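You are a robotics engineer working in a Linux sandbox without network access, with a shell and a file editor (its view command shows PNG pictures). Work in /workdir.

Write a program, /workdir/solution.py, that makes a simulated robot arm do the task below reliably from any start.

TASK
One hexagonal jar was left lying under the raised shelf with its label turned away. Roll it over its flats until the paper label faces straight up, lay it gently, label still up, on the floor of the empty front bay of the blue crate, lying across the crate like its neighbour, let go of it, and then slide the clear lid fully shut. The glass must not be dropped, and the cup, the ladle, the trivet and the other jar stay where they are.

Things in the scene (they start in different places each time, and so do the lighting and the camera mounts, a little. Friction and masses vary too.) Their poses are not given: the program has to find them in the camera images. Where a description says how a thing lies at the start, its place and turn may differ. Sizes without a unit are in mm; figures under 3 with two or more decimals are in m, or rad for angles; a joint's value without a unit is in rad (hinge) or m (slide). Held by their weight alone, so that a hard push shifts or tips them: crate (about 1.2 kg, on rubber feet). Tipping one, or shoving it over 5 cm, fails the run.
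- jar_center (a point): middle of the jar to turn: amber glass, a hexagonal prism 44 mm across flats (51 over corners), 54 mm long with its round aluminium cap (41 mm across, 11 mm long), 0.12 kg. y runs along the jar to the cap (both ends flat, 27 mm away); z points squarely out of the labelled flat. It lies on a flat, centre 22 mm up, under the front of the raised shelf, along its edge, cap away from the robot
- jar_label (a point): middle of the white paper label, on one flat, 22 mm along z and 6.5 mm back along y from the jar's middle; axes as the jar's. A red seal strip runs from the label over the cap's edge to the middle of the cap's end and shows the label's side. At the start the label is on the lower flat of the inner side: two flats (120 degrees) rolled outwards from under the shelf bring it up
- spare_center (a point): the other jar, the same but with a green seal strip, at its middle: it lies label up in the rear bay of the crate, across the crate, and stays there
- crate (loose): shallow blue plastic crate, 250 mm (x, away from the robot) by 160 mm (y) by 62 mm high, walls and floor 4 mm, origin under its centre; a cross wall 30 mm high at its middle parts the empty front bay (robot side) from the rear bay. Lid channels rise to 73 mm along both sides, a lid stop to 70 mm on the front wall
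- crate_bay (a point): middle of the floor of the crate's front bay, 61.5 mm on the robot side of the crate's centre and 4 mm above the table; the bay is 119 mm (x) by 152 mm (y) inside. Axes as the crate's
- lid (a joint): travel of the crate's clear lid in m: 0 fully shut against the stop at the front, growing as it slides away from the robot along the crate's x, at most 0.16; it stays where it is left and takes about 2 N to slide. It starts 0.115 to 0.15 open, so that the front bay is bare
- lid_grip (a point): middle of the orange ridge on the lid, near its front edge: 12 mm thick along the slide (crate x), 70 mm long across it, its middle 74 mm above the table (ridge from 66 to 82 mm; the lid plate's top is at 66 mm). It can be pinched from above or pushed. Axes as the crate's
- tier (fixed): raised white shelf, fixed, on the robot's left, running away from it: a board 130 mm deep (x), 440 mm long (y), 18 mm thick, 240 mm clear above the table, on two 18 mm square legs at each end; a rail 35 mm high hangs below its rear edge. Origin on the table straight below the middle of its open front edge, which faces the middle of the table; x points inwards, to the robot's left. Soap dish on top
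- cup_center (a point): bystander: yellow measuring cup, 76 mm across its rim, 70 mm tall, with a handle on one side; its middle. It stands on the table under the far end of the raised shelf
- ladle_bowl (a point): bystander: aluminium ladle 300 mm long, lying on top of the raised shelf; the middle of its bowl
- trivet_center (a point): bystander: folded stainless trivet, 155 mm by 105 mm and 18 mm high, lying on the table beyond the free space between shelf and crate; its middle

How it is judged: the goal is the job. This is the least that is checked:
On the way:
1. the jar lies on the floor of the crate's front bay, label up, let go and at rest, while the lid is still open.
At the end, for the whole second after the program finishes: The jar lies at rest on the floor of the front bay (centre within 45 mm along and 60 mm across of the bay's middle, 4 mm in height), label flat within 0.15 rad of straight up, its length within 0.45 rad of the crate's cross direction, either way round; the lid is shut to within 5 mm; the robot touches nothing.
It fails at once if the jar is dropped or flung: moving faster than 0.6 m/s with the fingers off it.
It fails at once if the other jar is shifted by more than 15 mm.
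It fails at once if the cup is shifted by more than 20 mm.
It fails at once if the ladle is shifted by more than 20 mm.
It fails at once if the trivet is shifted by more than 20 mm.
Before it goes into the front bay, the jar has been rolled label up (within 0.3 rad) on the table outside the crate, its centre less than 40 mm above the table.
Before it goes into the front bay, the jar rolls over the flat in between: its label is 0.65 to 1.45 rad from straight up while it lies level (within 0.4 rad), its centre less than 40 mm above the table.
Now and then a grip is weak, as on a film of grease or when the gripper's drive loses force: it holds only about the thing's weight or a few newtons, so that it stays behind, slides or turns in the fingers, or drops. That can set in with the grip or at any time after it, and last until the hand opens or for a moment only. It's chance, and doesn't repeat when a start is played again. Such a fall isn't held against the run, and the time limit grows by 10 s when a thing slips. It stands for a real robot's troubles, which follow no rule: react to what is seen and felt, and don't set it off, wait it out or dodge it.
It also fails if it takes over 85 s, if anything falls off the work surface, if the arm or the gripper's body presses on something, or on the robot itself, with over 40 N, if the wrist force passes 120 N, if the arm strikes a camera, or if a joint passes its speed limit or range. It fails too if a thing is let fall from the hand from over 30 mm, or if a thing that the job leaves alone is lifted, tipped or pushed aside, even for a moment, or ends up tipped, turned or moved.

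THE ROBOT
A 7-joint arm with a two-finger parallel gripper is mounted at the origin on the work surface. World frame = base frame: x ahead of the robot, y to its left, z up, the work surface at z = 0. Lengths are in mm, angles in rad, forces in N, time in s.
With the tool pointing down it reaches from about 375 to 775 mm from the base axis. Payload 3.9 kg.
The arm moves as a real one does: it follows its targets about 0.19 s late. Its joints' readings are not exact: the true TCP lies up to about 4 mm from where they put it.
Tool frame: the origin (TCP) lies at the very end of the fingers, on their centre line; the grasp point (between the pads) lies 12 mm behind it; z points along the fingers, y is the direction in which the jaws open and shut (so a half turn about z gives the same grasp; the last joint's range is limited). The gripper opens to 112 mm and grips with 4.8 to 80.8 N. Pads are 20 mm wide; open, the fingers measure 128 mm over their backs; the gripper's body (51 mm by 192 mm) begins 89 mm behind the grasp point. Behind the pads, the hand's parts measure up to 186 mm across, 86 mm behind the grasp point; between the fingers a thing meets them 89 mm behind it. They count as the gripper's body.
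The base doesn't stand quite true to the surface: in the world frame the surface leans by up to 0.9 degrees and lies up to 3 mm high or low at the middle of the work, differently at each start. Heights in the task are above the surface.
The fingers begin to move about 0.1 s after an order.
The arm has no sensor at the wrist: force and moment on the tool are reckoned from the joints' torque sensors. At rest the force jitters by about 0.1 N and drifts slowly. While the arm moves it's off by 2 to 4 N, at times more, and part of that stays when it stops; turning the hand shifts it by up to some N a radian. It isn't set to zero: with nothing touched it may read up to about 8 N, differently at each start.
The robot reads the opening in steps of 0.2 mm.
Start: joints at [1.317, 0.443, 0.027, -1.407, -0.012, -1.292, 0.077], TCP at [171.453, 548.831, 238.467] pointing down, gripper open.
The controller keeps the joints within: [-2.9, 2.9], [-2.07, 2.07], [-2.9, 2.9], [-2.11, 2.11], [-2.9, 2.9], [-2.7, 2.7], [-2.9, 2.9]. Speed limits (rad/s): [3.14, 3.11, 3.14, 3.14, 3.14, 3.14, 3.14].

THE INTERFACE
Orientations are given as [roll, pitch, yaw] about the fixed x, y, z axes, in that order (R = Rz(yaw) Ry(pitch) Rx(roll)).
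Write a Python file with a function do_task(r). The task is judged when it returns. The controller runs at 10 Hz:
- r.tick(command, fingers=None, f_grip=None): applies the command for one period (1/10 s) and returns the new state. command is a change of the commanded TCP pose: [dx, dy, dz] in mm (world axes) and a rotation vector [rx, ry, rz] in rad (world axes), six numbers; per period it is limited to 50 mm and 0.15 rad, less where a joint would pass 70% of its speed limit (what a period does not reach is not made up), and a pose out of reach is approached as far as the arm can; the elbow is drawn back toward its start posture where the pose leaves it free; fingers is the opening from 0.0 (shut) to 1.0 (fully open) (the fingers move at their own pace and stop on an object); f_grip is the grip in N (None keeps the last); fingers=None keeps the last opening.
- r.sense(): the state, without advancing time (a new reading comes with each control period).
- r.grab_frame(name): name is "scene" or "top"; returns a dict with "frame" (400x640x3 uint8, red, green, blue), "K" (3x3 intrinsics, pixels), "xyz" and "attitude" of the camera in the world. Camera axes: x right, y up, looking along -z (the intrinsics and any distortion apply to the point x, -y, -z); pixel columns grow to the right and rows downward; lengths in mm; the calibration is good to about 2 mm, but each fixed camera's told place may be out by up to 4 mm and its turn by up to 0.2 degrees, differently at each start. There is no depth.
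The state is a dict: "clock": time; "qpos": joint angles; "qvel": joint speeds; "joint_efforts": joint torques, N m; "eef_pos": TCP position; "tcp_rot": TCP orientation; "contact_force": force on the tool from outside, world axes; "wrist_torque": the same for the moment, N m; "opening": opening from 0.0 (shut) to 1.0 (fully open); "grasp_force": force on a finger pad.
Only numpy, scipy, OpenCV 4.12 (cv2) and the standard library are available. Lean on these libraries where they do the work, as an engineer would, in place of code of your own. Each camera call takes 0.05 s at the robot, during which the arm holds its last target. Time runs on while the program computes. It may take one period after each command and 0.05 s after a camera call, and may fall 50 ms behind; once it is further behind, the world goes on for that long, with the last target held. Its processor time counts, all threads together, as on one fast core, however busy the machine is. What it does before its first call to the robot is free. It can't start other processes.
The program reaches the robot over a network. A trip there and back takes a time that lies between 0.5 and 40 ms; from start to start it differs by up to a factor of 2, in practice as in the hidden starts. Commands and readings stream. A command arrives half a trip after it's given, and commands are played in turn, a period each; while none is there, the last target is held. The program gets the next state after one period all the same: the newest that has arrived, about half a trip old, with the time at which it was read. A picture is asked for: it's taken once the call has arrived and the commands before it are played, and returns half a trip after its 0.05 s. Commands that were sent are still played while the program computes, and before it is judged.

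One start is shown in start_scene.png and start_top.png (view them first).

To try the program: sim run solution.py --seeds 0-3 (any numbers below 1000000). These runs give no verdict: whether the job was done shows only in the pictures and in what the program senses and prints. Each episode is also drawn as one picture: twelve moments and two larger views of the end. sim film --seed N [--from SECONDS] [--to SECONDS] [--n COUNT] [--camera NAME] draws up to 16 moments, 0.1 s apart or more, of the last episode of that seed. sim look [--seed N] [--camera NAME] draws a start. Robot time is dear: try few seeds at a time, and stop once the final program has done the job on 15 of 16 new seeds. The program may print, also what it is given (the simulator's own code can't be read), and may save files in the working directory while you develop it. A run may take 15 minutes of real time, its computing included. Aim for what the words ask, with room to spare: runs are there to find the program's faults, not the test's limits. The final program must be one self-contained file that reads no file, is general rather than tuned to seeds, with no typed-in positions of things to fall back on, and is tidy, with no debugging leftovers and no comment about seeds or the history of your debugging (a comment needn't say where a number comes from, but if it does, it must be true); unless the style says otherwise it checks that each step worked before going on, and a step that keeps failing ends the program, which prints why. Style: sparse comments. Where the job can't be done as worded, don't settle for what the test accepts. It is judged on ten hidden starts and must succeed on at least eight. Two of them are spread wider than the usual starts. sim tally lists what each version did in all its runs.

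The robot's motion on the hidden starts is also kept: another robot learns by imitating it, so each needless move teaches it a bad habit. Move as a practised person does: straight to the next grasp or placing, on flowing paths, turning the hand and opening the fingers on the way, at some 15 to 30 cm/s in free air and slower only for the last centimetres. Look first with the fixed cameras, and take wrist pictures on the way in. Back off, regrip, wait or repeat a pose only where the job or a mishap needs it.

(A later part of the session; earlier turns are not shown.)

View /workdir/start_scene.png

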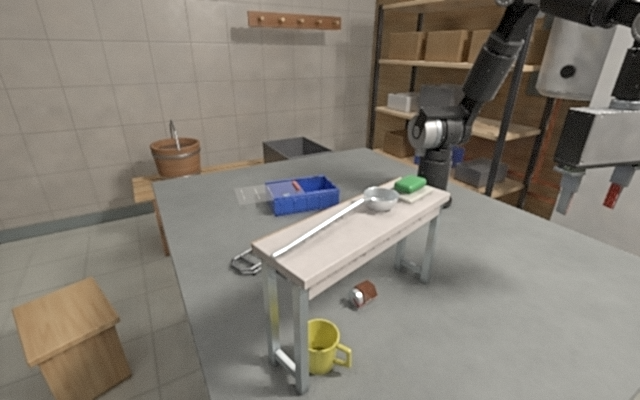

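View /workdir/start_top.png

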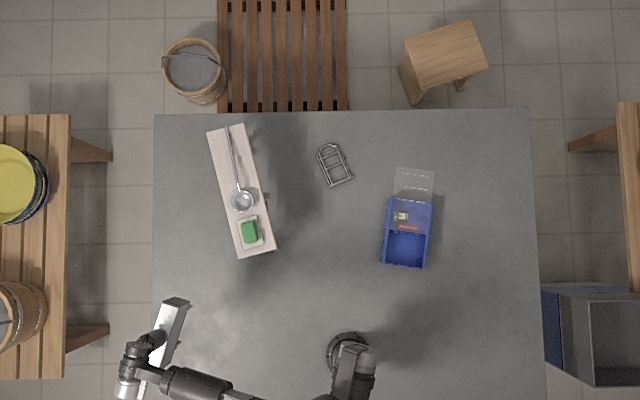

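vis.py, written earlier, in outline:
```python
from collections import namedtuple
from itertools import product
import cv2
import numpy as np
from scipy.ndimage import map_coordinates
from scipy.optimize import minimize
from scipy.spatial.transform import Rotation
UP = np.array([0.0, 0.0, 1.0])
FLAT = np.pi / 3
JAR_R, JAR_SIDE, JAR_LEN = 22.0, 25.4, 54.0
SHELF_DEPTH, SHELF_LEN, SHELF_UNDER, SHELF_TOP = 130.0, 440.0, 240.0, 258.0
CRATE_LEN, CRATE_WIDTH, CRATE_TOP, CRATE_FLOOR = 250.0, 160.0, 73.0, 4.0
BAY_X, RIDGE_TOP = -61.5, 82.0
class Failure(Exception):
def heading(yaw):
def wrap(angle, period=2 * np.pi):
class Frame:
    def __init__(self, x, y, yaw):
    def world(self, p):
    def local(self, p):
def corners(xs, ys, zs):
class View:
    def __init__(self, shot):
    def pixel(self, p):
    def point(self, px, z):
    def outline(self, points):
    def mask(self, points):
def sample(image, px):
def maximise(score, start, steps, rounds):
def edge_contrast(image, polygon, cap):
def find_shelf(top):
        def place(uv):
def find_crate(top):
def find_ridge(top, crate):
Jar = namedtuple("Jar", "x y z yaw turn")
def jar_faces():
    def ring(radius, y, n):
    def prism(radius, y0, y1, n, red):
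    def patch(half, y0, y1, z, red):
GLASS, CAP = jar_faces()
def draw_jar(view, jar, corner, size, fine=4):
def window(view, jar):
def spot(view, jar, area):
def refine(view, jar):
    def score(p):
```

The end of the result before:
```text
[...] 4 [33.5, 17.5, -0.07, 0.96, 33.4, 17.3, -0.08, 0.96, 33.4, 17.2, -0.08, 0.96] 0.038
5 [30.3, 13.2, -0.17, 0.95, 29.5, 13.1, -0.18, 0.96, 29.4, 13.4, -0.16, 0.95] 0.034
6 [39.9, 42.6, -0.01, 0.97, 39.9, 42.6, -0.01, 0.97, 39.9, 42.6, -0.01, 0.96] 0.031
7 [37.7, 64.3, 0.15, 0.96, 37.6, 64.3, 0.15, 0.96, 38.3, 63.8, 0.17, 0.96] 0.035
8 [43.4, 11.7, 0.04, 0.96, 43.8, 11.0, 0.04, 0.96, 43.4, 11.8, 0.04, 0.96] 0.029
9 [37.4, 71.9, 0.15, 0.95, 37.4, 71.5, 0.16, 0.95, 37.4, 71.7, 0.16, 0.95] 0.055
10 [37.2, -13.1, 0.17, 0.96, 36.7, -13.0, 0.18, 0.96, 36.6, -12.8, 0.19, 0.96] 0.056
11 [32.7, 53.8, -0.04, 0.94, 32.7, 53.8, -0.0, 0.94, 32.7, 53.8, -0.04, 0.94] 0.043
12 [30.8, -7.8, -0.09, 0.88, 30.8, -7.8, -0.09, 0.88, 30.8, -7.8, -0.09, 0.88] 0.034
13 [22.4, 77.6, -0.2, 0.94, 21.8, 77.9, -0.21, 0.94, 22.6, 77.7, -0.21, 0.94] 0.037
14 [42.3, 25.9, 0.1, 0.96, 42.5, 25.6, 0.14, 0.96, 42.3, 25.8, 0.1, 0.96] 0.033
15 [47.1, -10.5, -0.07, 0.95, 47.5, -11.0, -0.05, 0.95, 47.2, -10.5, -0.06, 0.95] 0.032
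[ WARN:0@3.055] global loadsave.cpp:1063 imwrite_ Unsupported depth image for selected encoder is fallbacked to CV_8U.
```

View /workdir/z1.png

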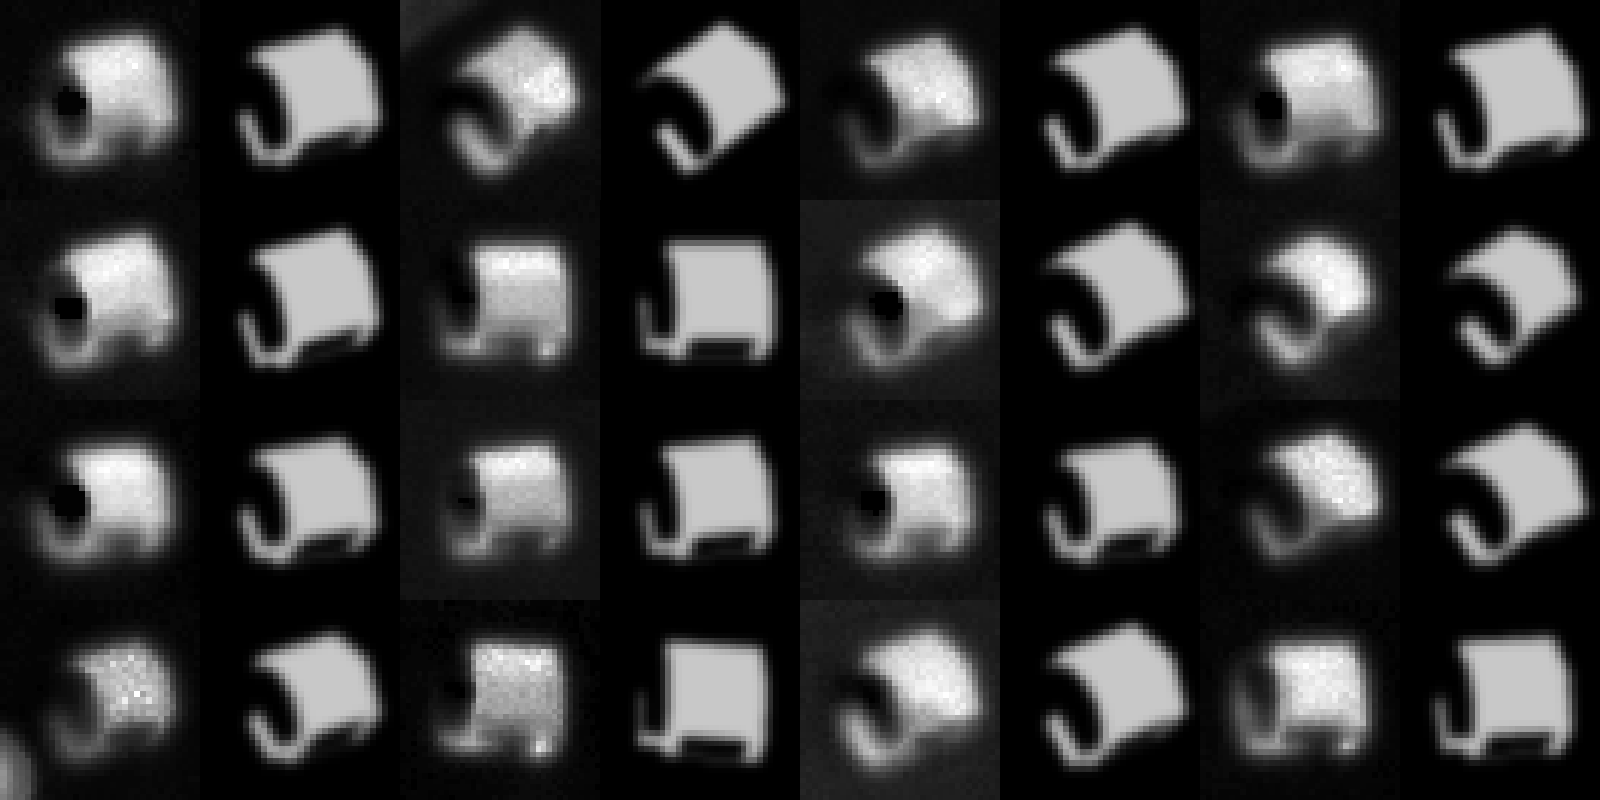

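```bash
cd /workdir; cat > ik.py <<'E'
import numpy as np,pickle
from scipy.spatial.transform import Rotation as Ro
Q0=np.array([1.317,0.443,0.027,-1.407,-0.012,-1.292,0.077]);LIM=np.array([2.9,2.07,2.9,2.11,2.9,2.7,2.9])
AX=np.array([[0,0,1],[0,1,0],[0,0,1],[0,-1,0],[0,0,1],[0,-1,0],[0,0,1.]])
OFF=np.array([[0,0,276.63],[0,76.4,0],[0,0,465.62],[0,-68.71,0],[0,0,386.9],[0,-46.3,0],[0,0,351.41]])
def fk(q):
    p=np.zeros(3);R=np.eye(3);ps=[];ax=[]
    Rs=Ro.from_rotvec(AX*q[:,None]).as_matrix()
    for i in range(7):
        p=p+R@OFF[i];ps.append(p);ax.append(R@AX[i]);R=R@Rs[i]
    ps=np.array(ps);ax=np.array(ax)
    return p,R@np.diag([-1,-1,1]),np.vstack([np.cross(ax,p-ps).T/1000,ax.T]),ps
def step(q,p,R,g,it=3,clip=True):
    for k in range(it):
        pp,RR,J,_=fk(q); e=np.r_[(p-pp)/1000,Ro.from_matrix(R@RR.T).as_rotvec()]
        Ji=J.T@np.linalg.inv(J@J.T+1e-5*np.eye(6))
        q=q+Ji@e+(g*(np.eye(7)-Ji@J)@(Q0-q) if k==0 else 0)
        if clip: q=np.clip(q,-LIM,LIM)
    return q
def D(y,t): return (Ro.from_euler('z',y)*Ro.from_euler('y',t)*Ro.from_euler('x',np.pi)).as_matrix()
if __name__=='__main__':
    log,pics=pickle.load(open('data/ex.pkl','rb'))
    for g in (0,.02,.05,.1,.2,.5):
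        q=Q0.copy();E=[]
        for l in log:
            q=step(q,l[2]['eef_pos'],Ro.from_euler('xyz',l[2]['tcp_rot']).as_matrix(),g,clip=False);E.append(np.abs(q-l[2]['qpos']).max())
        print(g,np.round(E[::15],2))
E
python3 ik.py
```

```text
0 [0.   0.02 0.06 0.18 0.27 0.27 0.31 0.37 1.65 1.34 0.43 0.03 0.23 0.48
 0.63 0.66 0.62 0.74 0.71 0.62 0.6 ]
0.02 [0.   0.02 0.06 0.18 0.26 0.26 0.28 0.42 1.74 1.6  0.64 0.21 0.05 0.28
 0.42 0.47 0.47 0.54 0.48 0.39 0.36]
0.05 [0.   0.02 0.06 0.18 0.25 0.25 0.26 0.44 1.81 1.75 0.68 0.21 0.04 0.26
 0.41 0.48 0.48 0.54 0.47 0.38 0.35]
0.1 [0.   0.02 0.06 0.17 0.25 0.24 0.25 0.45 1.86 1.82 0.64 0.2  0.02 0.25
 0.41 0.49 0.49 0.53 0.46 0.37 0.35]
0.2 [0.   0.01 0.07 0.16 0.25 0.24 0.24 0.46 1.92 1.83 0.59 0.21 0.01 0.25
 0.41 0.5  0.49 0.51 0.46 0.37 0.35]
0.5 [0.   0.01 0.07 0.15 0.25 0.23 0.24 0.49 1.96 1.8  0.58 0.23 0.01 0.25
 0.42 0.5  0.49 0.51 0.46 0.37 0.35]
```

```bash
cd /workdir; cat > ik2.py <<'E'
from ik import *
log,pics=pickle.load(open('data/ex.pkl','rb'))
Q=np.array([l[2]['qpos'] for l in log]);A=[];b=[]
for i in range(2,len(Q)-20):
    q=(Q[i]+Q[i+1])/2
    if abs(q[3])>2.05: continue
    n=np.linalg.svd(fk(q)[2])[2][-1]; n*=np.sign(n[2])
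    A.append(n*(Q0-q));b.append(n@(Q[i+1]-Q[i]))
    if i%8==0: print(i,q.round(2),round(b[-1],4),round(A[-1].sum(),3),round(np.linalg.norm(Q[i+1]-Q[i]),3))
A=np.array(A);b=np.array(b);w=np.linalg.lstsq(A,b,rcond=None)[0];print(w.round(3),b.std(),(A@w-b).std())
E
python3 ik2.py
```

```text
8 [ 1.23  0.41  0.02 -1.21 -0.01 -1.52  0.09] 0.0016 -0.006 0.06
16 [ 1.17  0.41  0.03 -1.08 -0.01 -1.65  0.1 ] 0.0055 -0.023 0.006
24 [ 1.09  0.32 -0.04 -1.22  0.01 -1.6   0.13] 0.0037 -0.06 0.051
32 [ 0.79  0.21 -0.23 -1.37  0.05 -1.56  0.14] 0.0101 -0.133 0.054
40 [ 0.43  0.29 -0.31 -1.28  0.09 -1.57  0.11] 0.0111 -0.184 0.033
48 [ 0.34  0.3  -0.23 -1.27  0.07 -1.58  0.12] 0.0094 -0.295 0.014
56 [ 0.32  0.32 -0.19 -1.54  0.06 -1.28  0.12] 0.0088 -0.405 0.073
64 [ 0.29  0.48 -0.15 -1.78  0.08 -0.87  0.1 ] 0.0051 -0.407 0.041
72 [ 0.26  0.53 -0.12 -1.82  0.08 -0.8   0.1 ] 0.0026 -0.42 0.003
80 [ 0.15  0.73 -0.01 -1.48  0.06 -1.27  0.11] 0.0046 -0.42 0.11
88 [ 0.1   0.85  0.06 -1.3   0.03 -1.51  0.14] 0.0072 -0.431 0.007
96 [ 0.17  0.61 -0.01 -1.67  0.03 -1.01  0.14] 0.0005 -0.529 0.17
136 [ 0.91  1.23 -1.36 -1.93  1.71 -1.03 -1.04] 0.039 1.469 0.178
144 [ 0.74  1.12 -1.12 -1.58  0.95 -1.33 -0.53] 0.0609 1.545 0.075
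152 [ 0.64  0.97 -0.84 -1.55  0.68 -1.27 -0.34] 0.0445 1.049 0.074
160 [ 0.29  1.24 -0.41 -0.97  0.36 -1.95 -0.05] 0.0392 0.631 0.175
168 [ 0.14  1.5  -0.09 -0.6   0.21 -2.41  0.15] 0.0258 0.317 0.027
176 [ 0.07  1.43  0.02 -0.67  0.21 -2.33  0.34] 0.0217 0.088 0.077
184 [-0.    1.07 -0.07 -1.1   0.43 -1.76  0.76] 0.0267 -0.152 0.145
192 [ 0.17  0.71 -0.22 -1.59  0.54 -1.06  1.18] 0.0207 -0.439 0.099
200 [ 0.23  0.64 -0.2  -1.7   0.49 -0.87  1.37] 0.0322 -0.624 0.032
208 [-0.02  0.63 -0.   -1.73  0.62 -0.89  1.18] 0.0115 -0.782 0.087
216 [-0.26  0.72  0.18 -1.74  0.8  -0.98  0.95] 0.0044 -0.879 0.008
224 [-0.34  0.77  0.25 -1.74  0.84 -1.01  0.88] 0.0039 -0.923 0.06
232 [-0.54  1.05  0.43 -1.68  0.97 -1.19  0.65] 0.0022 -0.911 0.042
240 [-0.57  1.1   0.46 -1.66  0.97 -1.21  0.63] 0.0046 -0.913 0.013
248 [-0.45  1.02  0.44 -1.45  0.63 -1.35  0.67] 0.0014 -0.905 0.081
256 [-0.21  0.84  0.37 -1.38  0.14 -1.37  0.46] -0.0075 -0.925 0.082
264 [-0.01  0.69  0.24 -1.55 -0.11 -1.16  0.31] -0.0113 -0.872 0.019
272 [ 0.03  0.7   0.18 -1.55 -0.09 -1.14  0.28] -0.0081 -0.786 0.015
280 [ 0.05  0.76  0.14 -1.56 -0.07 -1.07  0.26] -0.0057 -0.709 0.006
[ 0.001  0.013  0.052  0.063  0.054  0.093 -0.01 ] 0.019327989704832522 0.008359041879271127
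```

```bash
cd /workdir; cat > mot.py <<'E'

# A hand pose is [x, y, z, yaw, tilt]: the grasp point, with the wrist leaning by tilt towards yaw
# and the jaws closing across yaw.
PERIOD, FULL_OPEN, TIP = 0.1, 112.0, 12.0
FAST, NEAR, TURN_RATE, TILT_RATE = 280.0, 120.0, 1.3, 0.9
GRIP, STIFFNESS = 25.0, 8.0
GRASP_ABOVE = 3.0
TIP_ANGLE = np.radians(45)


def attitude(pose):
    return Rotation.from_euler("xyz", [np.pi, pose[4], pose[3]])


def shifted(pose, by):
    return np.r_[pose[:3] + by, pose[3:]]


def blend(start, legs, smooth=0.5):
    """Poses, one a period, along straight legs (pose, speed) with the corners and ends eased."""
    poses = np.array([start] + [pose for pose, _ in legs])
    step = np.diff(poses, axis=0)
    spans = np.max([np.linalg.norm(step[:, :3], axis=1) / [speed for _, speed in legs],
                    abs(step[:, 3]) / TURN_RATE, abs(step[:, 4]) / TILT_RATE, np.full(len(legs), 1e-3)], axis=0)
    knots = np.r_[0, np.cumsum(spans)]
    count = int(np.ceil((knots[-1] + smooth) / PERIOD - 0.3))
    times = np.linspace(0, knots[-1] + smooth, count + 1)[1:, None] - np.linspace(0, smooth, 21)
    weights = np.sin(np.linspace(0, np.pi, 21))
    return np.transpose([np.interp(times, knots, axis) @ weights / weights.sum() for axis in poses.T])


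class Arm:
    def __init__(self, robot):
        self.robot = robot
        self.state = robot.sense()
        self.target = self.pose()
        self.rest_force = self.force()
        self.width = None

    def pose(self):
        R = Rotation.from_euler("xyz", self.state["tcp_rot"]).as_matrix()
        yaw = np.arctan2(R[0, 1], -R[1, 1])
        tilt = np.arctan2(-R[:, 2] @ heading(yaw), -R[2, 2])
        return np.r_[self.state["eef_pos"] - TIP * R[:, 2], yaw, tilt]

    def force(self):
        return np.array(self.state["contact_force"])

    def gap(self):
        return self.state["opening"] * FULL_OPEN

    def step(self, pose=None):
        pose = self.target if pose is None else pose
        old, new = attitude(self.target), attitude(pose)
        move = pose[:3] - self.target[:3] + new.apply([0, 0, TIP]) - old.apply([0, 0, TIP])
        fingers = None if self.width is None else self.width / FULL_OPEN
        self.state = self.robot.tick(np.r_[move, (new * old.inv()).as_rotvec()], fingers=fingers, f_grip=GRIP)
        self.target = np.array(pose)

    def hold(self, periods):
        for _ in range(periods):
            self.step()

    def move(self, legs, smooth=0.5):
        for pose in blend(self.target, legs, smooth):
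            self.step(pose)

    def pinch(self):
        self.width = 0.0
        self.hold(3)
        for _ in range(10):
            before = self.gap()
            self.step()
            if before - self.gap() < 3:
                break
        return abs(self.gap() - JAR_LEN) < 3

    def look(self, name):
        return View(self.robot.grab_frame(name))


def rolled(grasp, angle, swerve):
    """Hand pose once the jar, pinched at `grasp`, has tipped by `angle` over its edge."""
    edge = np.sign(angle) * JAR_SIDE / 2
    height = JAR_R + GRASP_ABOVE
    ahead = height * np.sin(angle) - edge * np.cos(angle)
    up = height * np.cos(angle) + edge * np.sin(angle)
    place = grasp[:3] + edge * heading(grasp[3]) + ahead * heading(grasp[3] + swerve) + (up - height) * UP
    return np.r_[place, grasp[3] + swerve, grasp[4] + angle]


def tip_over(arm, angle, swerve):
    grasp, base = arm.target, arm.force()[2]
    fix, spread = np.zeros(2), np.diag([0.7, 5.0]) ** 2
    sent = [(np.array([1.0, 0.0]), 0.0)] * 2
    for u in (1 - np.cos(np.linspace(0, np.pi, 15)[1:])) / 2:
        basis = np.array([1.0, np.sin(abs(angle) * u)])
        sent.append((basis, basis @ fix))
        if u == 1:
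            arm.width = JAR_LEN + 22
        arm.step(shifted(rolled(grasp, angle * u, swerve * u), basis @ fix * UP))
        basis, lift = sent[-3]
        needed = lift + (arm.force()[2] - base - 4.0) / STIFFNESS
        spread[0, 0] += 0.02
        gain = spread @ basis / (basis @ spread @ basis + 0.2)
        fix = fix + gain * (needed - basis @ fix)
        spread = spread - np.outer(gain, basis @ spread)
        print('  ', round(u, 2), fix.round(1), (arm.force()[2] - base).round(1), round(arm.gap(), 1), round(arm.state['grasp_force'], 1))
    return fix


def do_task(r):
    arm = Arm(r)
    top, scene = arm.look("top"), arm.look("scene")
    shelf, crate = find_shelf(top)[0], find_crate(top)[0]
    ridge = find_ridge(top, crate)
    jar = first_jar(scene, shelf)[0]
    print(jar)
    yaw = wrap(jar.yaw)
    grasp = np.array([jar.x, jar.y, jar.z + GRASP_ABOVE, yaw, 0.43])
    out = -shelf.axes[0]
    s = arm.target
    over = np.r_[grasp[:3] + 150 * out, yaw + 0.9, 0.15]; over[2] = 350
    pre = shifted(grasp, 25 * heading(yaw) + 45 * UP)
    arm.width = 90
    arm.move([(np.r_[s[:2], 350, s[3] - .3, 0], FAST), (over, FAST), (np.r_[pre[:3]+15*out+20*UP, pre[3:]], FAST), (pre, NEAR), (grasp, NEAR)])
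    for k, tilt in enumerate((0.3, 0.2)):
        print('pinch', arm.pinch(), arm.gap(), arm.state['clock'], arm.state['qpos'].round(2))
        grasp = arm.target
        sw = max(0, -1.45 - grasp[3])
        tip_over(arm, TIP_ANGLE, sw)
        arm.hold(3)
        print(arm.state['qpos'].round(2), (arm.pose() - arm.target).round(2))
        arm.look("scene"); arm.look("top")
        c = grasp[:3] + JAR_SIDE / 2 * (heading(grasp[3]) + heading(grasp[3] + sw))
        arm.move([(np.r_[c, grasp[3] + sw, tilt], NEAR)], 0.4)
    print('pinch', arm.pinch(), arm.gap(), arm.state['clock'], arm.state['qpos'].round(2))
    g = arm.target
    bay = np.r_[crate.world([BAY_X, 0, g[2] + 4]), crate.yaw, g[4]]
    a = shifted(g, 70 * out + 25 * UP)
    b = np.r_[crate.world([BAY_X, 120, 125]), 0.3 * g[3] + 0.7 * crate.yaw, g[4]]
    arm.move([(a, 200), (b, FAST), (shifted(bay, 96 * UP), FAST), (shifted(bay, 13 * UP), 150)])
    arm.step()
    base = arm.force()[2]
    for i in range(25):
        arm.step(shifted(arm.target, -1.3 * UP))
        print('  dn', (arm.target[2] - bay[2]).round(1), (arm.pose()[2] - bay[2]).round(1), (arm.force()[2] - base).round(1))
        if arm.force()[2] - base > 4:
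            break
    arm.width = 76
    t = arm.target.copy(); t[2] = arm.pose()[2]
    arm.step(t); print(arm.force()[2] - base); arm.hold(1); print(arm.force()[2] - base)
    dz = t[2] - bay[2]
    P = lambda x, z: np.r_[crate.world([x, 0, z + TIP + dz]), crate.yaw, 0]
    poses = blend(t, [(shifted(t, 92 * UP), 200), (P(ridge + 35, 105), 250), (P(ridge + 35, 73), NEAR)])
    for i, p in enumerate(poses):
        if i == 7: arm.width = 30
        arm.step(p)
    arm.look("scene"); arm.look("top")
    arm.move([(P(ridge + 10, 73), 60), (P(-101.5 + 16 + 12, 73), 120)])
    base = None
    for i in range(25):
        arm.step(shifted(arm.target, -1.2 * crate.axes[0]))
        f = arm.force() @ crate.axes[0]
        if i == 2: base = f
        print('  push', crate.local(arm.target[:3])[0].round(1), crate.local(arm.pose()[:3])[0].round(1), f.round(1))
        if base is not None and f - base > 5:
            break
    t = arm.target
    arm.move([(shifted(t, 12 * crate.axes[0]), NEAR), (shifted(t, 60 * crate.axes[0] + 60 * UP), 200)])
    arm.hold(2)
    arm.look("scene"); top = arm.look("top")
    print('ridge', find_ridge(top, crate))
E
cat > rec.txt <<'E'

import pickle as _pk
_task = do_task
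class _Rec:
    def __init__(s, r): s.r = r; s.log = []; s.pics = []; s.st = r.sense()
    def sense(s): return s.r.sense()
    def tick(s, c, **k):
        s.st = s.r.tick(c, **k); s.log.append((np.array(c), k, s.st)); return s.st
    def grab_frame(s, n):
        f = s.r.grab_frame(n); s.pics.append((n, f, s.st)); return f
def do_task(r):
    R = _Rec(r)
    try: _task(R)
    finally: _pk.dump((R.log, R.pics), open('data/last.pkl', 'wb'))
E
cat > run.sh <<'E'
#!/bin/bash
# usage: run.sh tag "files" seeds...
tag=$1; cat $2 rec.txt > dbg.py; shift; shift
for s in "$@"; do sim run dbg.py --seeds $s | grep -v '^1 run'; mv data/last.pkl data/${tag}_$s.pkl; done
E
chmod +x run.sh; ./run.sh a "vis.py mot.py" 1
```

```text
seed 1: ran (25.48 s)
  peaks (forces smoothed over 0.04 s; joint_speed as a share of its limit): {'wrist_N': 34.09, 'joint_speed': 0.34}
  printed:
    Jar(x=np.float64(567.7251235716675), y=np.float64(349.4984798569548), z=np.float64(22.0), yaw=np.float64(-1.3454541740219665), turn=-2)
    pinch True 53.75100802854594 5.2417 [ 0.36  0.83  0.05 -1.41  0.5  -0.9   1.43]
       0.01 [-0.4  0. ] 0.1 53.8 25.0
       0.05 [-0.4  0. ] -0.0 53.8 25.0
       0.11 [-0.4  0.1] 1.1 53.8 25.0
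       0.19 [-0.8 -3.6] -7.1 53.8 25.0
       0.28 [ -1.1 -11.5] -17.0 53.8 25.0
       0.39 [ -1.1 -13. ] -18.2 53.8 25.0
       0.5 [-1.1 -9.6] -5.7 53.8 25.0
       0.61 [ -1.1 -10.6] 4.6 53.8 25.0
       0.72 [ -1.1 -10.5] 11.8 53.8 25.0
       0.81 [-1.2 -8.4] 15.0 53.8 25.0
       0.89 [-1.3 -8.1] 14.5 53.8 25.0
       0.95 [-1.2 -8.2] 13.3 53.8 25.0
       0.99 [-1.3 -7.8] 10.1 53.8 25.0
       1.0 [-1.3 -7.5] 9.7 53.8 25.0
    [-0.25  1.13  0.51 -1.39  0.81 -1.13  0.87] [-0.92 -0.15 -0.84  0.   -0.01]
    pinch True 53.75100802854594 9.0 [ 0.37  0.8   0.08 -1.43  0.3  -0.88  1.58]
       0.01 [-0.4  0. ] -0.2 53.8 25.0
       0.05 [-0.4  0. ] 1.1 53.8 25.0
       0.11 [-0.4 -0.1] 0.4 53.8 25.0
       0.19 [-0.5 -1.5] -0.4 53.8 25.0
       0.28 [-0.6 -2.2] 0.3 53.8 25.0
       0.39 [-0.6 -2.1] 0.2 53.8 25.0
       0.5 [-0.6 -2.6] 1.4 53.8 25.0
       0.61 [-0.5 -3.1] 1.0 53.8 25.0
       0.72 [-0.5 -3.5] -0.7 53.8 25.0
       0.81 [-0.5 -3.8] -0.8 53.8 25.0
       0.89 [-0.6 -2.8] 9.8 53.8 25.0
       0.95 [-0.6 -2.3] 11.5 53.8 25.0
       0.99 [-0.6 -2.3] 11.1 53.8 25.0
       1.0 [-0.6 -2. ] 11.8 53.8 25.0
    [-0.26  1.05  0.52 -1.43  0.71 -1.08  0.96] [ 0.83 -0.23  1.56 -0.   -0.01]
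    pinch True 53.75100802854594 12.7583 [ 0.4   0.79  0.06 -1.43  0.19 -0.89  1.67]
      dn 11.7 14.8 0.2
      dn 10.4 13.8 0.1
      dn 9.1 12.5 -0.1
      dn 7.8 11.0 0.3
      dn 6.5 9.5 0.6
      dn 5.2 8.0 0.2
      dn 3.9 6.6 -0.8
      dn 2.6 5.3 -0.1
      dn 1.3 4.4 -0.4
      dn 0.0 3.2 -0.8
      dn -1.3 2.0 -0.9
      dn -2.6 1.3 10.6
    15.758995706967163
    0.6721151374898213
      push -74.7 -71.4 -1.1
      push -75.9 -72.9 -2.3
      push -77.1 -74.1 -2.6
      push -78.3 -75.3 -0.4
      push -79.5 -75.4 1.5
      push -80.7 -76.1 1.8
      push -81.9 -77.0 1.9
      push -83.1 -78.1 2.1
      push -84.3 -79.2 1.9
      push -85.5 -80.3 2.3
      push -86.7 -81.5 2.9
    ridge None
seed 1 drawn, picture: /workdir/pics/film_20_1.png
```

View /workdir/pics/film_20_1.png

```bash
cd /workdir; cat > sh.py <<'E'
from vis import *
import pickle,sys
rows=[]
for f in sys.argv[1:]:
    log,pics=pickle.load(open(f'data/{f}.pkl','rb')); row=[]
    cr=find_crate(View(pics[0][1]))[0]
    for k,(n,fr,s) in enumerate(pics[2:10]):
        v=View(fr); p=s['eef_pos']+[0,0,10] if k<4 else cr.world([-50,0,40])
        x,y=np.int32(v.pixel(p)); h=30 if k<4 else 45
        row.append(cv2.resize(fr['frame'][y-h:y+h,x-h:x+h,::-1],(360,360),interpolation=cv2.INTER_NEAREST))
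    row+= [row[0]*0]*(8-len(row))
    rows+= [np.hstack(row[:4]),np.hstack(row[4:])]
cv2.imwrite('z1.png',np.vstack(rows))
E
python3 sh.py a_1; python3 - <<'E'
import pickle,numpy as np
log,pics=pickle.load(open('/workdir/data/a_1.pkl','rb'))
for c,k,s in log[40:72]: print(round(s['clock'],2),c[:3].round(1),s['eef_pos'].round(1),s['contact_force'].round(1))
E
```

View /workdir/z1.png

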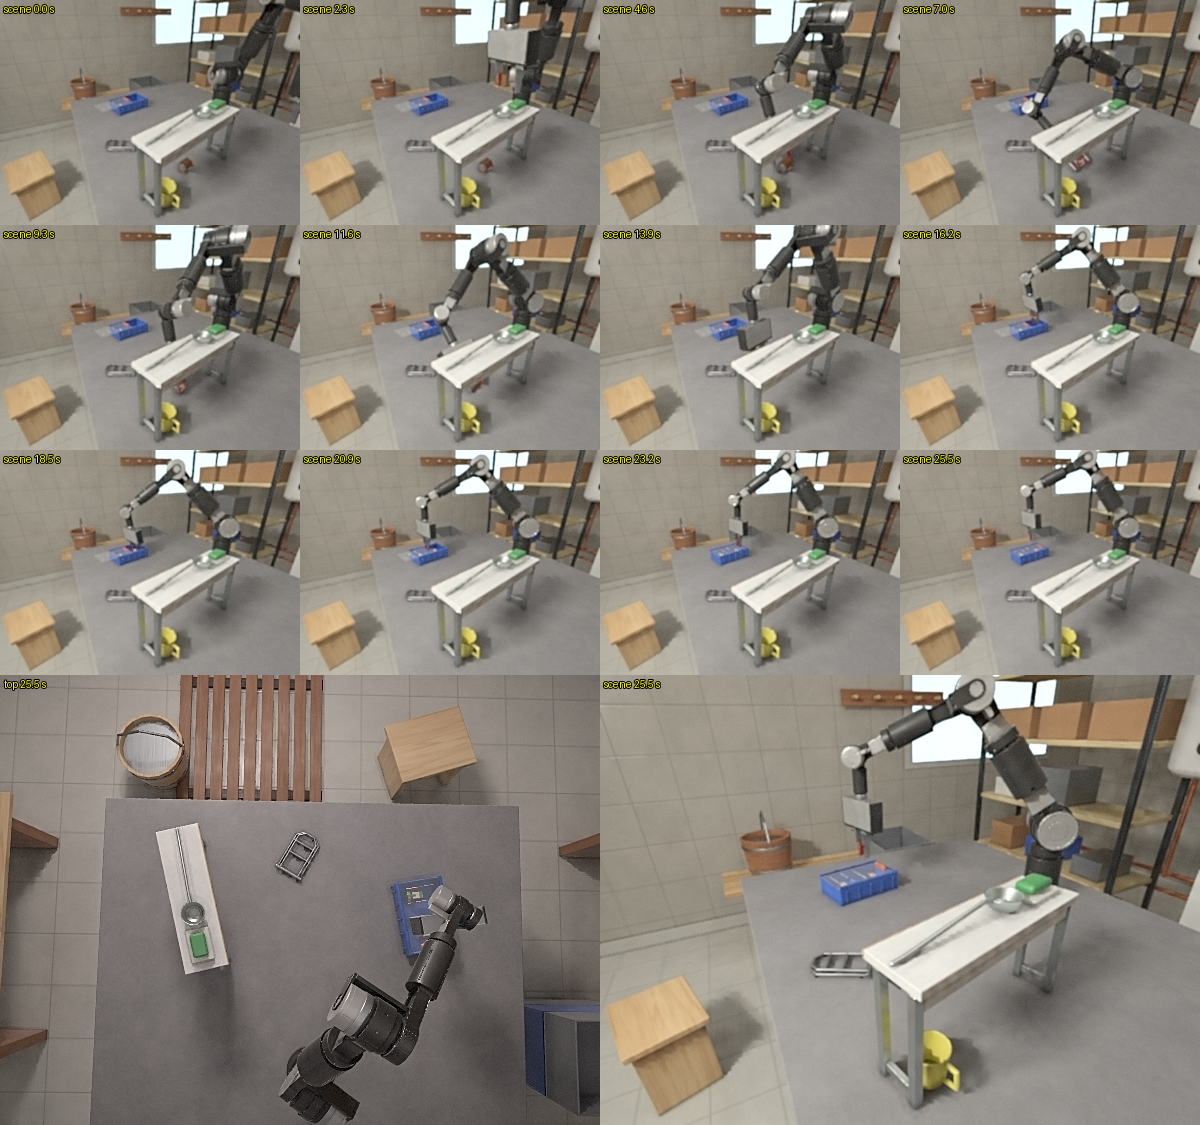

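```text
4.24 [ -1.3   5.5 -10.1] [576.2 332.1  59.9] [-5.5  1.4 -0.1]
4.34 [-1.   4.4 -8.2] [573.6 338.9  47.3] [-7.9  2.5 -1. ]
4.44 [-0.6  2.8 -5.2] [570.8 345.4  35.5] [-6.   0.7 -1. ]
4.54 [-0.3  1.2 -2.2] [568.7 349.9  26. ] [-6.   1.2 -1.5]
4.64 [-0.   0.2 -0.3] [566.9 353.5  19.8] [-6.5  1.1  0.8]
4.74 [0. 0. 0.] [566.1 355.4  16.7] [-6.2  2.2 -0.2]
4.84 [0. 0. 0.] [566.3 355.4  15.4] [-5.7  2.1  1.2]
4.94 [0. 0. 0.] [566.4 354.9  14.4] [-5.6  1.4  1.2]
5.04 [0. 0. 0.] [566.  354.6  13.4] [-6.7  1.5  1.9]
5.14 [0. 0. 0.] [565.9 354.5  12.7] [-7.1 -0.6 14.1]
5.24 [0. 0. 0.] [566.  354.5  12.8] [-8.1 -0.6 17.6]
5.34 [ 0.  -0.1  0.2] [566.  354.5  12.8] [-7.9 -0.8 17.7]
5.44 [ 0.1 -0.4  0.2] [565.9 354.5  12.8] [-7.8 -1.6 17.6]
5.54 [ 0.2 -0.7  0.7] [566.1 354.5  12.9] [-6.8  2.1 18.7]
5.64 [ 0.2 -1.   1. ] [566.2 354.2  13.4] [-7.8  1.2 10.5]
5.74 [ 0.3 -1.2 -0.1] [566.8 353.2  14.9] [-6.9  1.3  0.6]
5.84 [ 0.3 -1.5 -1.9] [569.3 352.3  16.3] [-5.9  0.9 -0.6]
5.94 [ 0.4 -1.6 -0.5] [569.5 351.   16.1] [-6.5 -1.4 11.9]
6.04 [ 0.4 -1.7  1.4] [569.9 349.9  17.1] [-6.8 -4.7 22.2]
6.14 [ 0.4 -1.7 -0.5] [570.2 348.5  18. ] [-3.2 -5.3 29.4]
6.24 [ 0.4 -1.6 -0.1] [570.6 347.   19. ] [-1.4 -5.7 32.6]
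6.34 [ 0.3 -1.3  1. ] [570.9 345.6  19.7] [-1.4 -6.9 32.1]
6.44 [ 0.2 -1.   0.1] [571.2 344.2  20.4] [ 0.6 -5.2 30.9]
6.54 [ 0.1 -0.6 -0.1] [571.4 342.9  20.8] [ 2.8 -4.6 27.6]
6.64 [ 0.  -0.2  0.2] [571.5 342.   21.1] [ 3.2 -3.8 27.3]
6.74 [0. 0. 0.] [570.4 339.8  15.8] [-5.4 -1.8 -2. ]
6.84 [0. 0. 0.] [568.7 338.9  13.8] [-4.6 -0.3 -0.9]
6.94 [0. 0. 0.] [569.1 339.4  14.8] [-3.4 -0.1 -0.2]
7.2 [ 0. -0. -0.] [569.8 340.   16.1] [-4.  -1.6 -0.2]
7.3 [ 0.1 -0.2 -0.2] [569.8 340.   16.2] [-4.1 -1.4 -0.4]
7.4 [ 0.1 -0.6 -0.3] [570.3 339.9  16.3] [-4.9 -1.9 -0.9]
7.5 [ 0.2 -0.9 -0.4] [571.9 339.2  14.9] [-5.9 -0.4 -0.5]
```

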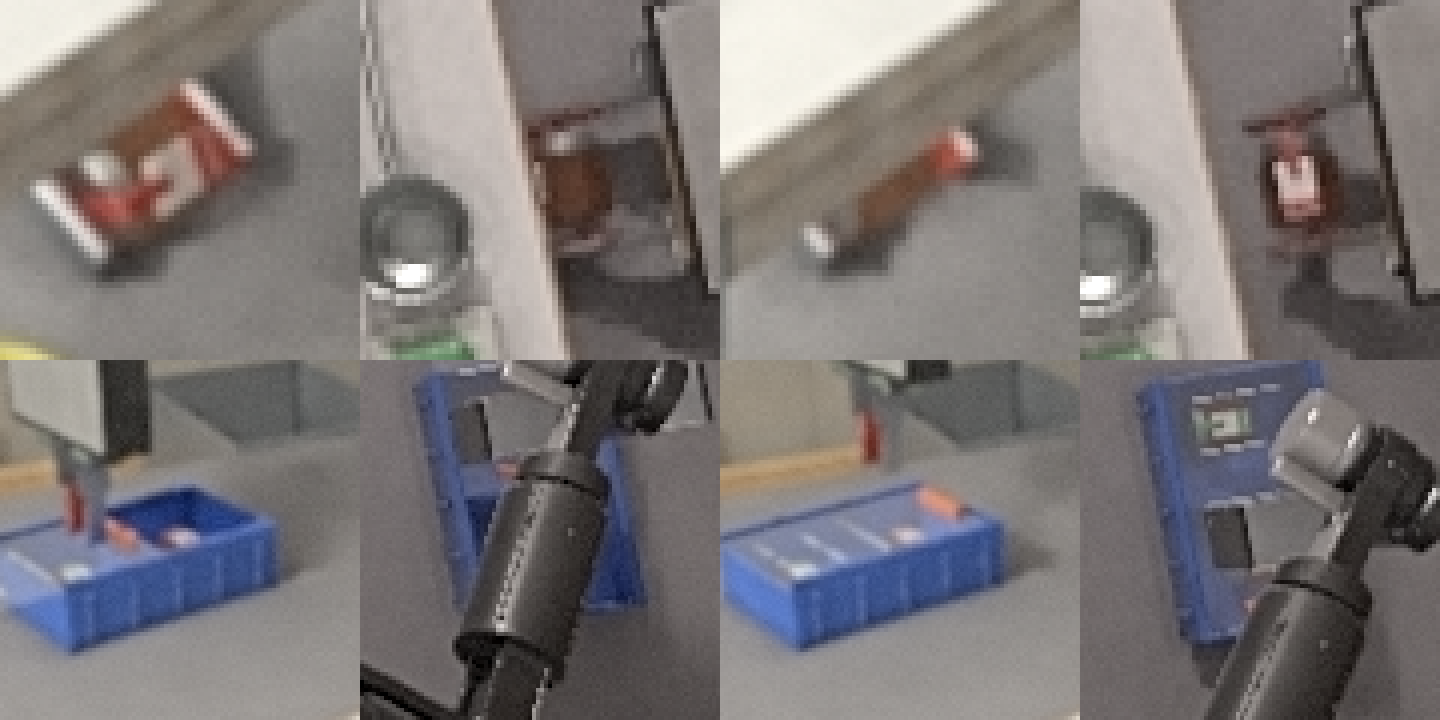

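```bash
cd /workdir; cat > t3.py <<'E'
from vis import *
import pickle
log,pics=pickle.load(open('/workdir/data/a_1.pkl','rb'))
top=View(pics[0][1]);cr=find_crate(top)[0];print(cr.origin,cr.yaw,find_ridge(top,cr))
for c,k,s in log[-58:]: print(round(s['clock'],2),cr.local(s['eef_pos']).round(1),(cr.axes@s['contact_force']).round(1))
a=[p[1]['frame'] for p in (pics[1],pics[-2])];b=[p[1]['frame'] for p in (pics[0],pics[-1])]
z=lambda im,x,y:cv2.resize(im[y:y+80,x:x+110,::-1],None,fx=6,fy=6,interpolation=cv2.INTER_CUBIC)
cv2.imwrite('z1.png',np.vstack([np.hstack([z(a[i],225,135),z(b[i],390,175)]) for i in (0,1)]))
E
python3 t3.py
```

View /workdir/z1.png

```text
[ 542.58589234 -377.03006825    0.        ] 0.19756492750431903 25.853325706941863
18.16 [-63.4   0.1  18. ] [-3.8 -0.5  0.8]
18.26 [-63.   -0.3  18.5] [-3.6 -1.4  0.7]
18.36 [-62.9  -0.2  19.1] [-3.9 -1.5  1. ]
18.46 [-64.5   1.2  21.3] [-5.2 -1.9 -1.1]
18.56 [-64.8   1.6  31. ] [-4.1 -1.9 -2.1]
18.66 [-64.2   0.8  47.8] [-2.5 -2.7 -0.3]
18.76 [-62.9  -0.1  67. ] [-2.9 -2.5 -1.1]
18.86 [-60.1  -1.2  84.5] [-3.8 -2.2  0.7]
18.96 [-52.6  -2.6  97.8] [-4.5 -3.8  0.8]
19.06 [-35.8  -2.  105.5] [-4.8 -2.8 -1.3]
19.16 [-13.7  -1.3 112. ] [-4.9 -1.6  0.6]
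19.26 [  8.5  -0.5 113.5] [-2.9 -2.3 -0.1]
19.36 [ 30.   -0.3 109.5] [-1.7 -1.6 -0.8]
19.46 [ 45.5   0.3 102.2] [-3.8 -3.   0.1]
19.56 [54.3  0.5 93.5] [-3.9 -2.1 -0.4]
19.66 [58.9  0.2 85.9] [-5.2 -0.7 -0.4]
19.76 [62.1 -0.2 81.1] [-5.8 -1.9 -1.7]
20.02 [63.4  1.2 76. ] [-4.8 -2.6 -1.3]
20.12 [62.3  0.6 75.7] [-5.  -2.4 -1.5]
20.22 [61.2  0.4 75.1] [-5.3 -2.3 -1.1]
20.32 [59.4  0.9 73.5] [-4.7 -2.3 -2.3]
20.42 [56.3  2.3 70.6] [-3.7 -1.6 -2.8]
20.52 [52.7  4.1 69.7] [-3.6 -2.  -1. ]
20.62 [47.6  3.9 71.6] [-3.7 -3.4 -0.4]
20.72 [40.8  3.  73.1] [-2.2 -2.  -0.8]
20.82 [31.3  2.4 73.9] [-1.6 -1.1 -2.6]
20.92 [20.1  1.6 74.5] [-2.6  0.3 -2.9]
21.02 [ 8.   0.8 74.9] [-0.6 -0.1 -1.6]
21.12 [-4.2  0.4 75.2] [-2.1 -0.6 -1.5]
21.22 [-16.5   0.1  75.3] [-0.5 -0.7 -1. ]
21.32 [-28.7  -0.1  75.4] [-1.8  1.1  1.3]
21.42 [-40.8  -0.2  75.4] [-1.4  0.6  1.5]
21.52 [-52.3  -0.3  75.4] [-1.6  0.8  1.2]
21.62 [-61.8  -0.4  75.5] [-2.2 -0.5  1.3]
21.72 [-68.2  -0.5  75.5] [-3.1 -0.3  1. ]
21.82 [-71.4  -0.4  75.4] [-1.1 -0.5  1.7]
21.92 [-72.8  -0.4  75.2] [-2.3 -1.4  2. ]
22.02 [-74.1  -0.3  75. ] [-2.6 -2.4  0.7]
22.12 [-75.3  -0.2  75. ] [-0.4 -2.7  0.5]
22.22 [-75.3  -0.2  75. ] [ 1.5 -3.7 -0.8]
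22.32 [-76.    0.1  75. ] [ 1.8 -3.1  0.2]
22.42 [-77.    0.4  75. ] [ 1.9 -2.2  0.5]
22.52 [-78.    0.6  75. ] [ 2.1 -2.1  1.3]
22.62 [-79.1   0.7  75. ] [ 1.9 -1.   1.4]
22.72 [-80.3   0.8  75. ] [ 2.3 -0.7  1.1]
22.82 [-81.4   0.8  75. ] [ 2.9 -1.5  1.6]
22.92 [-82.6   0.8  75.1] [ 3.4 -0.5  1.8]
23.02 [-83.5   0.8  75.1] [2.4 0.  1.8]
23.12 [-83.7   0.7  75.1] [2.5 0.4 2.1]
23.22 [-83.6   0.7  75.4] [ 1.3  0.6 -4.4]
23.32 [-81.6  -0.1  79.8] [-5.5 -1.3 -0.6]
23.42 [-73.1  -2.   88.8] [-3.5 -1.3 -1.3]
23.52 [-62.4  -3.2 100.2] [-4.1 -1.3 -1.3]
23.62 [-51.   -2.8 111.9] [-4.2 -1.5 -1. ]
23.72 [-41.6  -2.6 122.5] [-4.2 -1.9 -0.3]
23.82 [-34.3  -2.1 130.3] [-3.2 -2.5  0.3]
23.92 [-29.7  -1.2 134.6] [-3.9 -1.8 -1.3]
24.02 [-28.   -0.5 135.3] [-4.3 -1.  -1.7]
```

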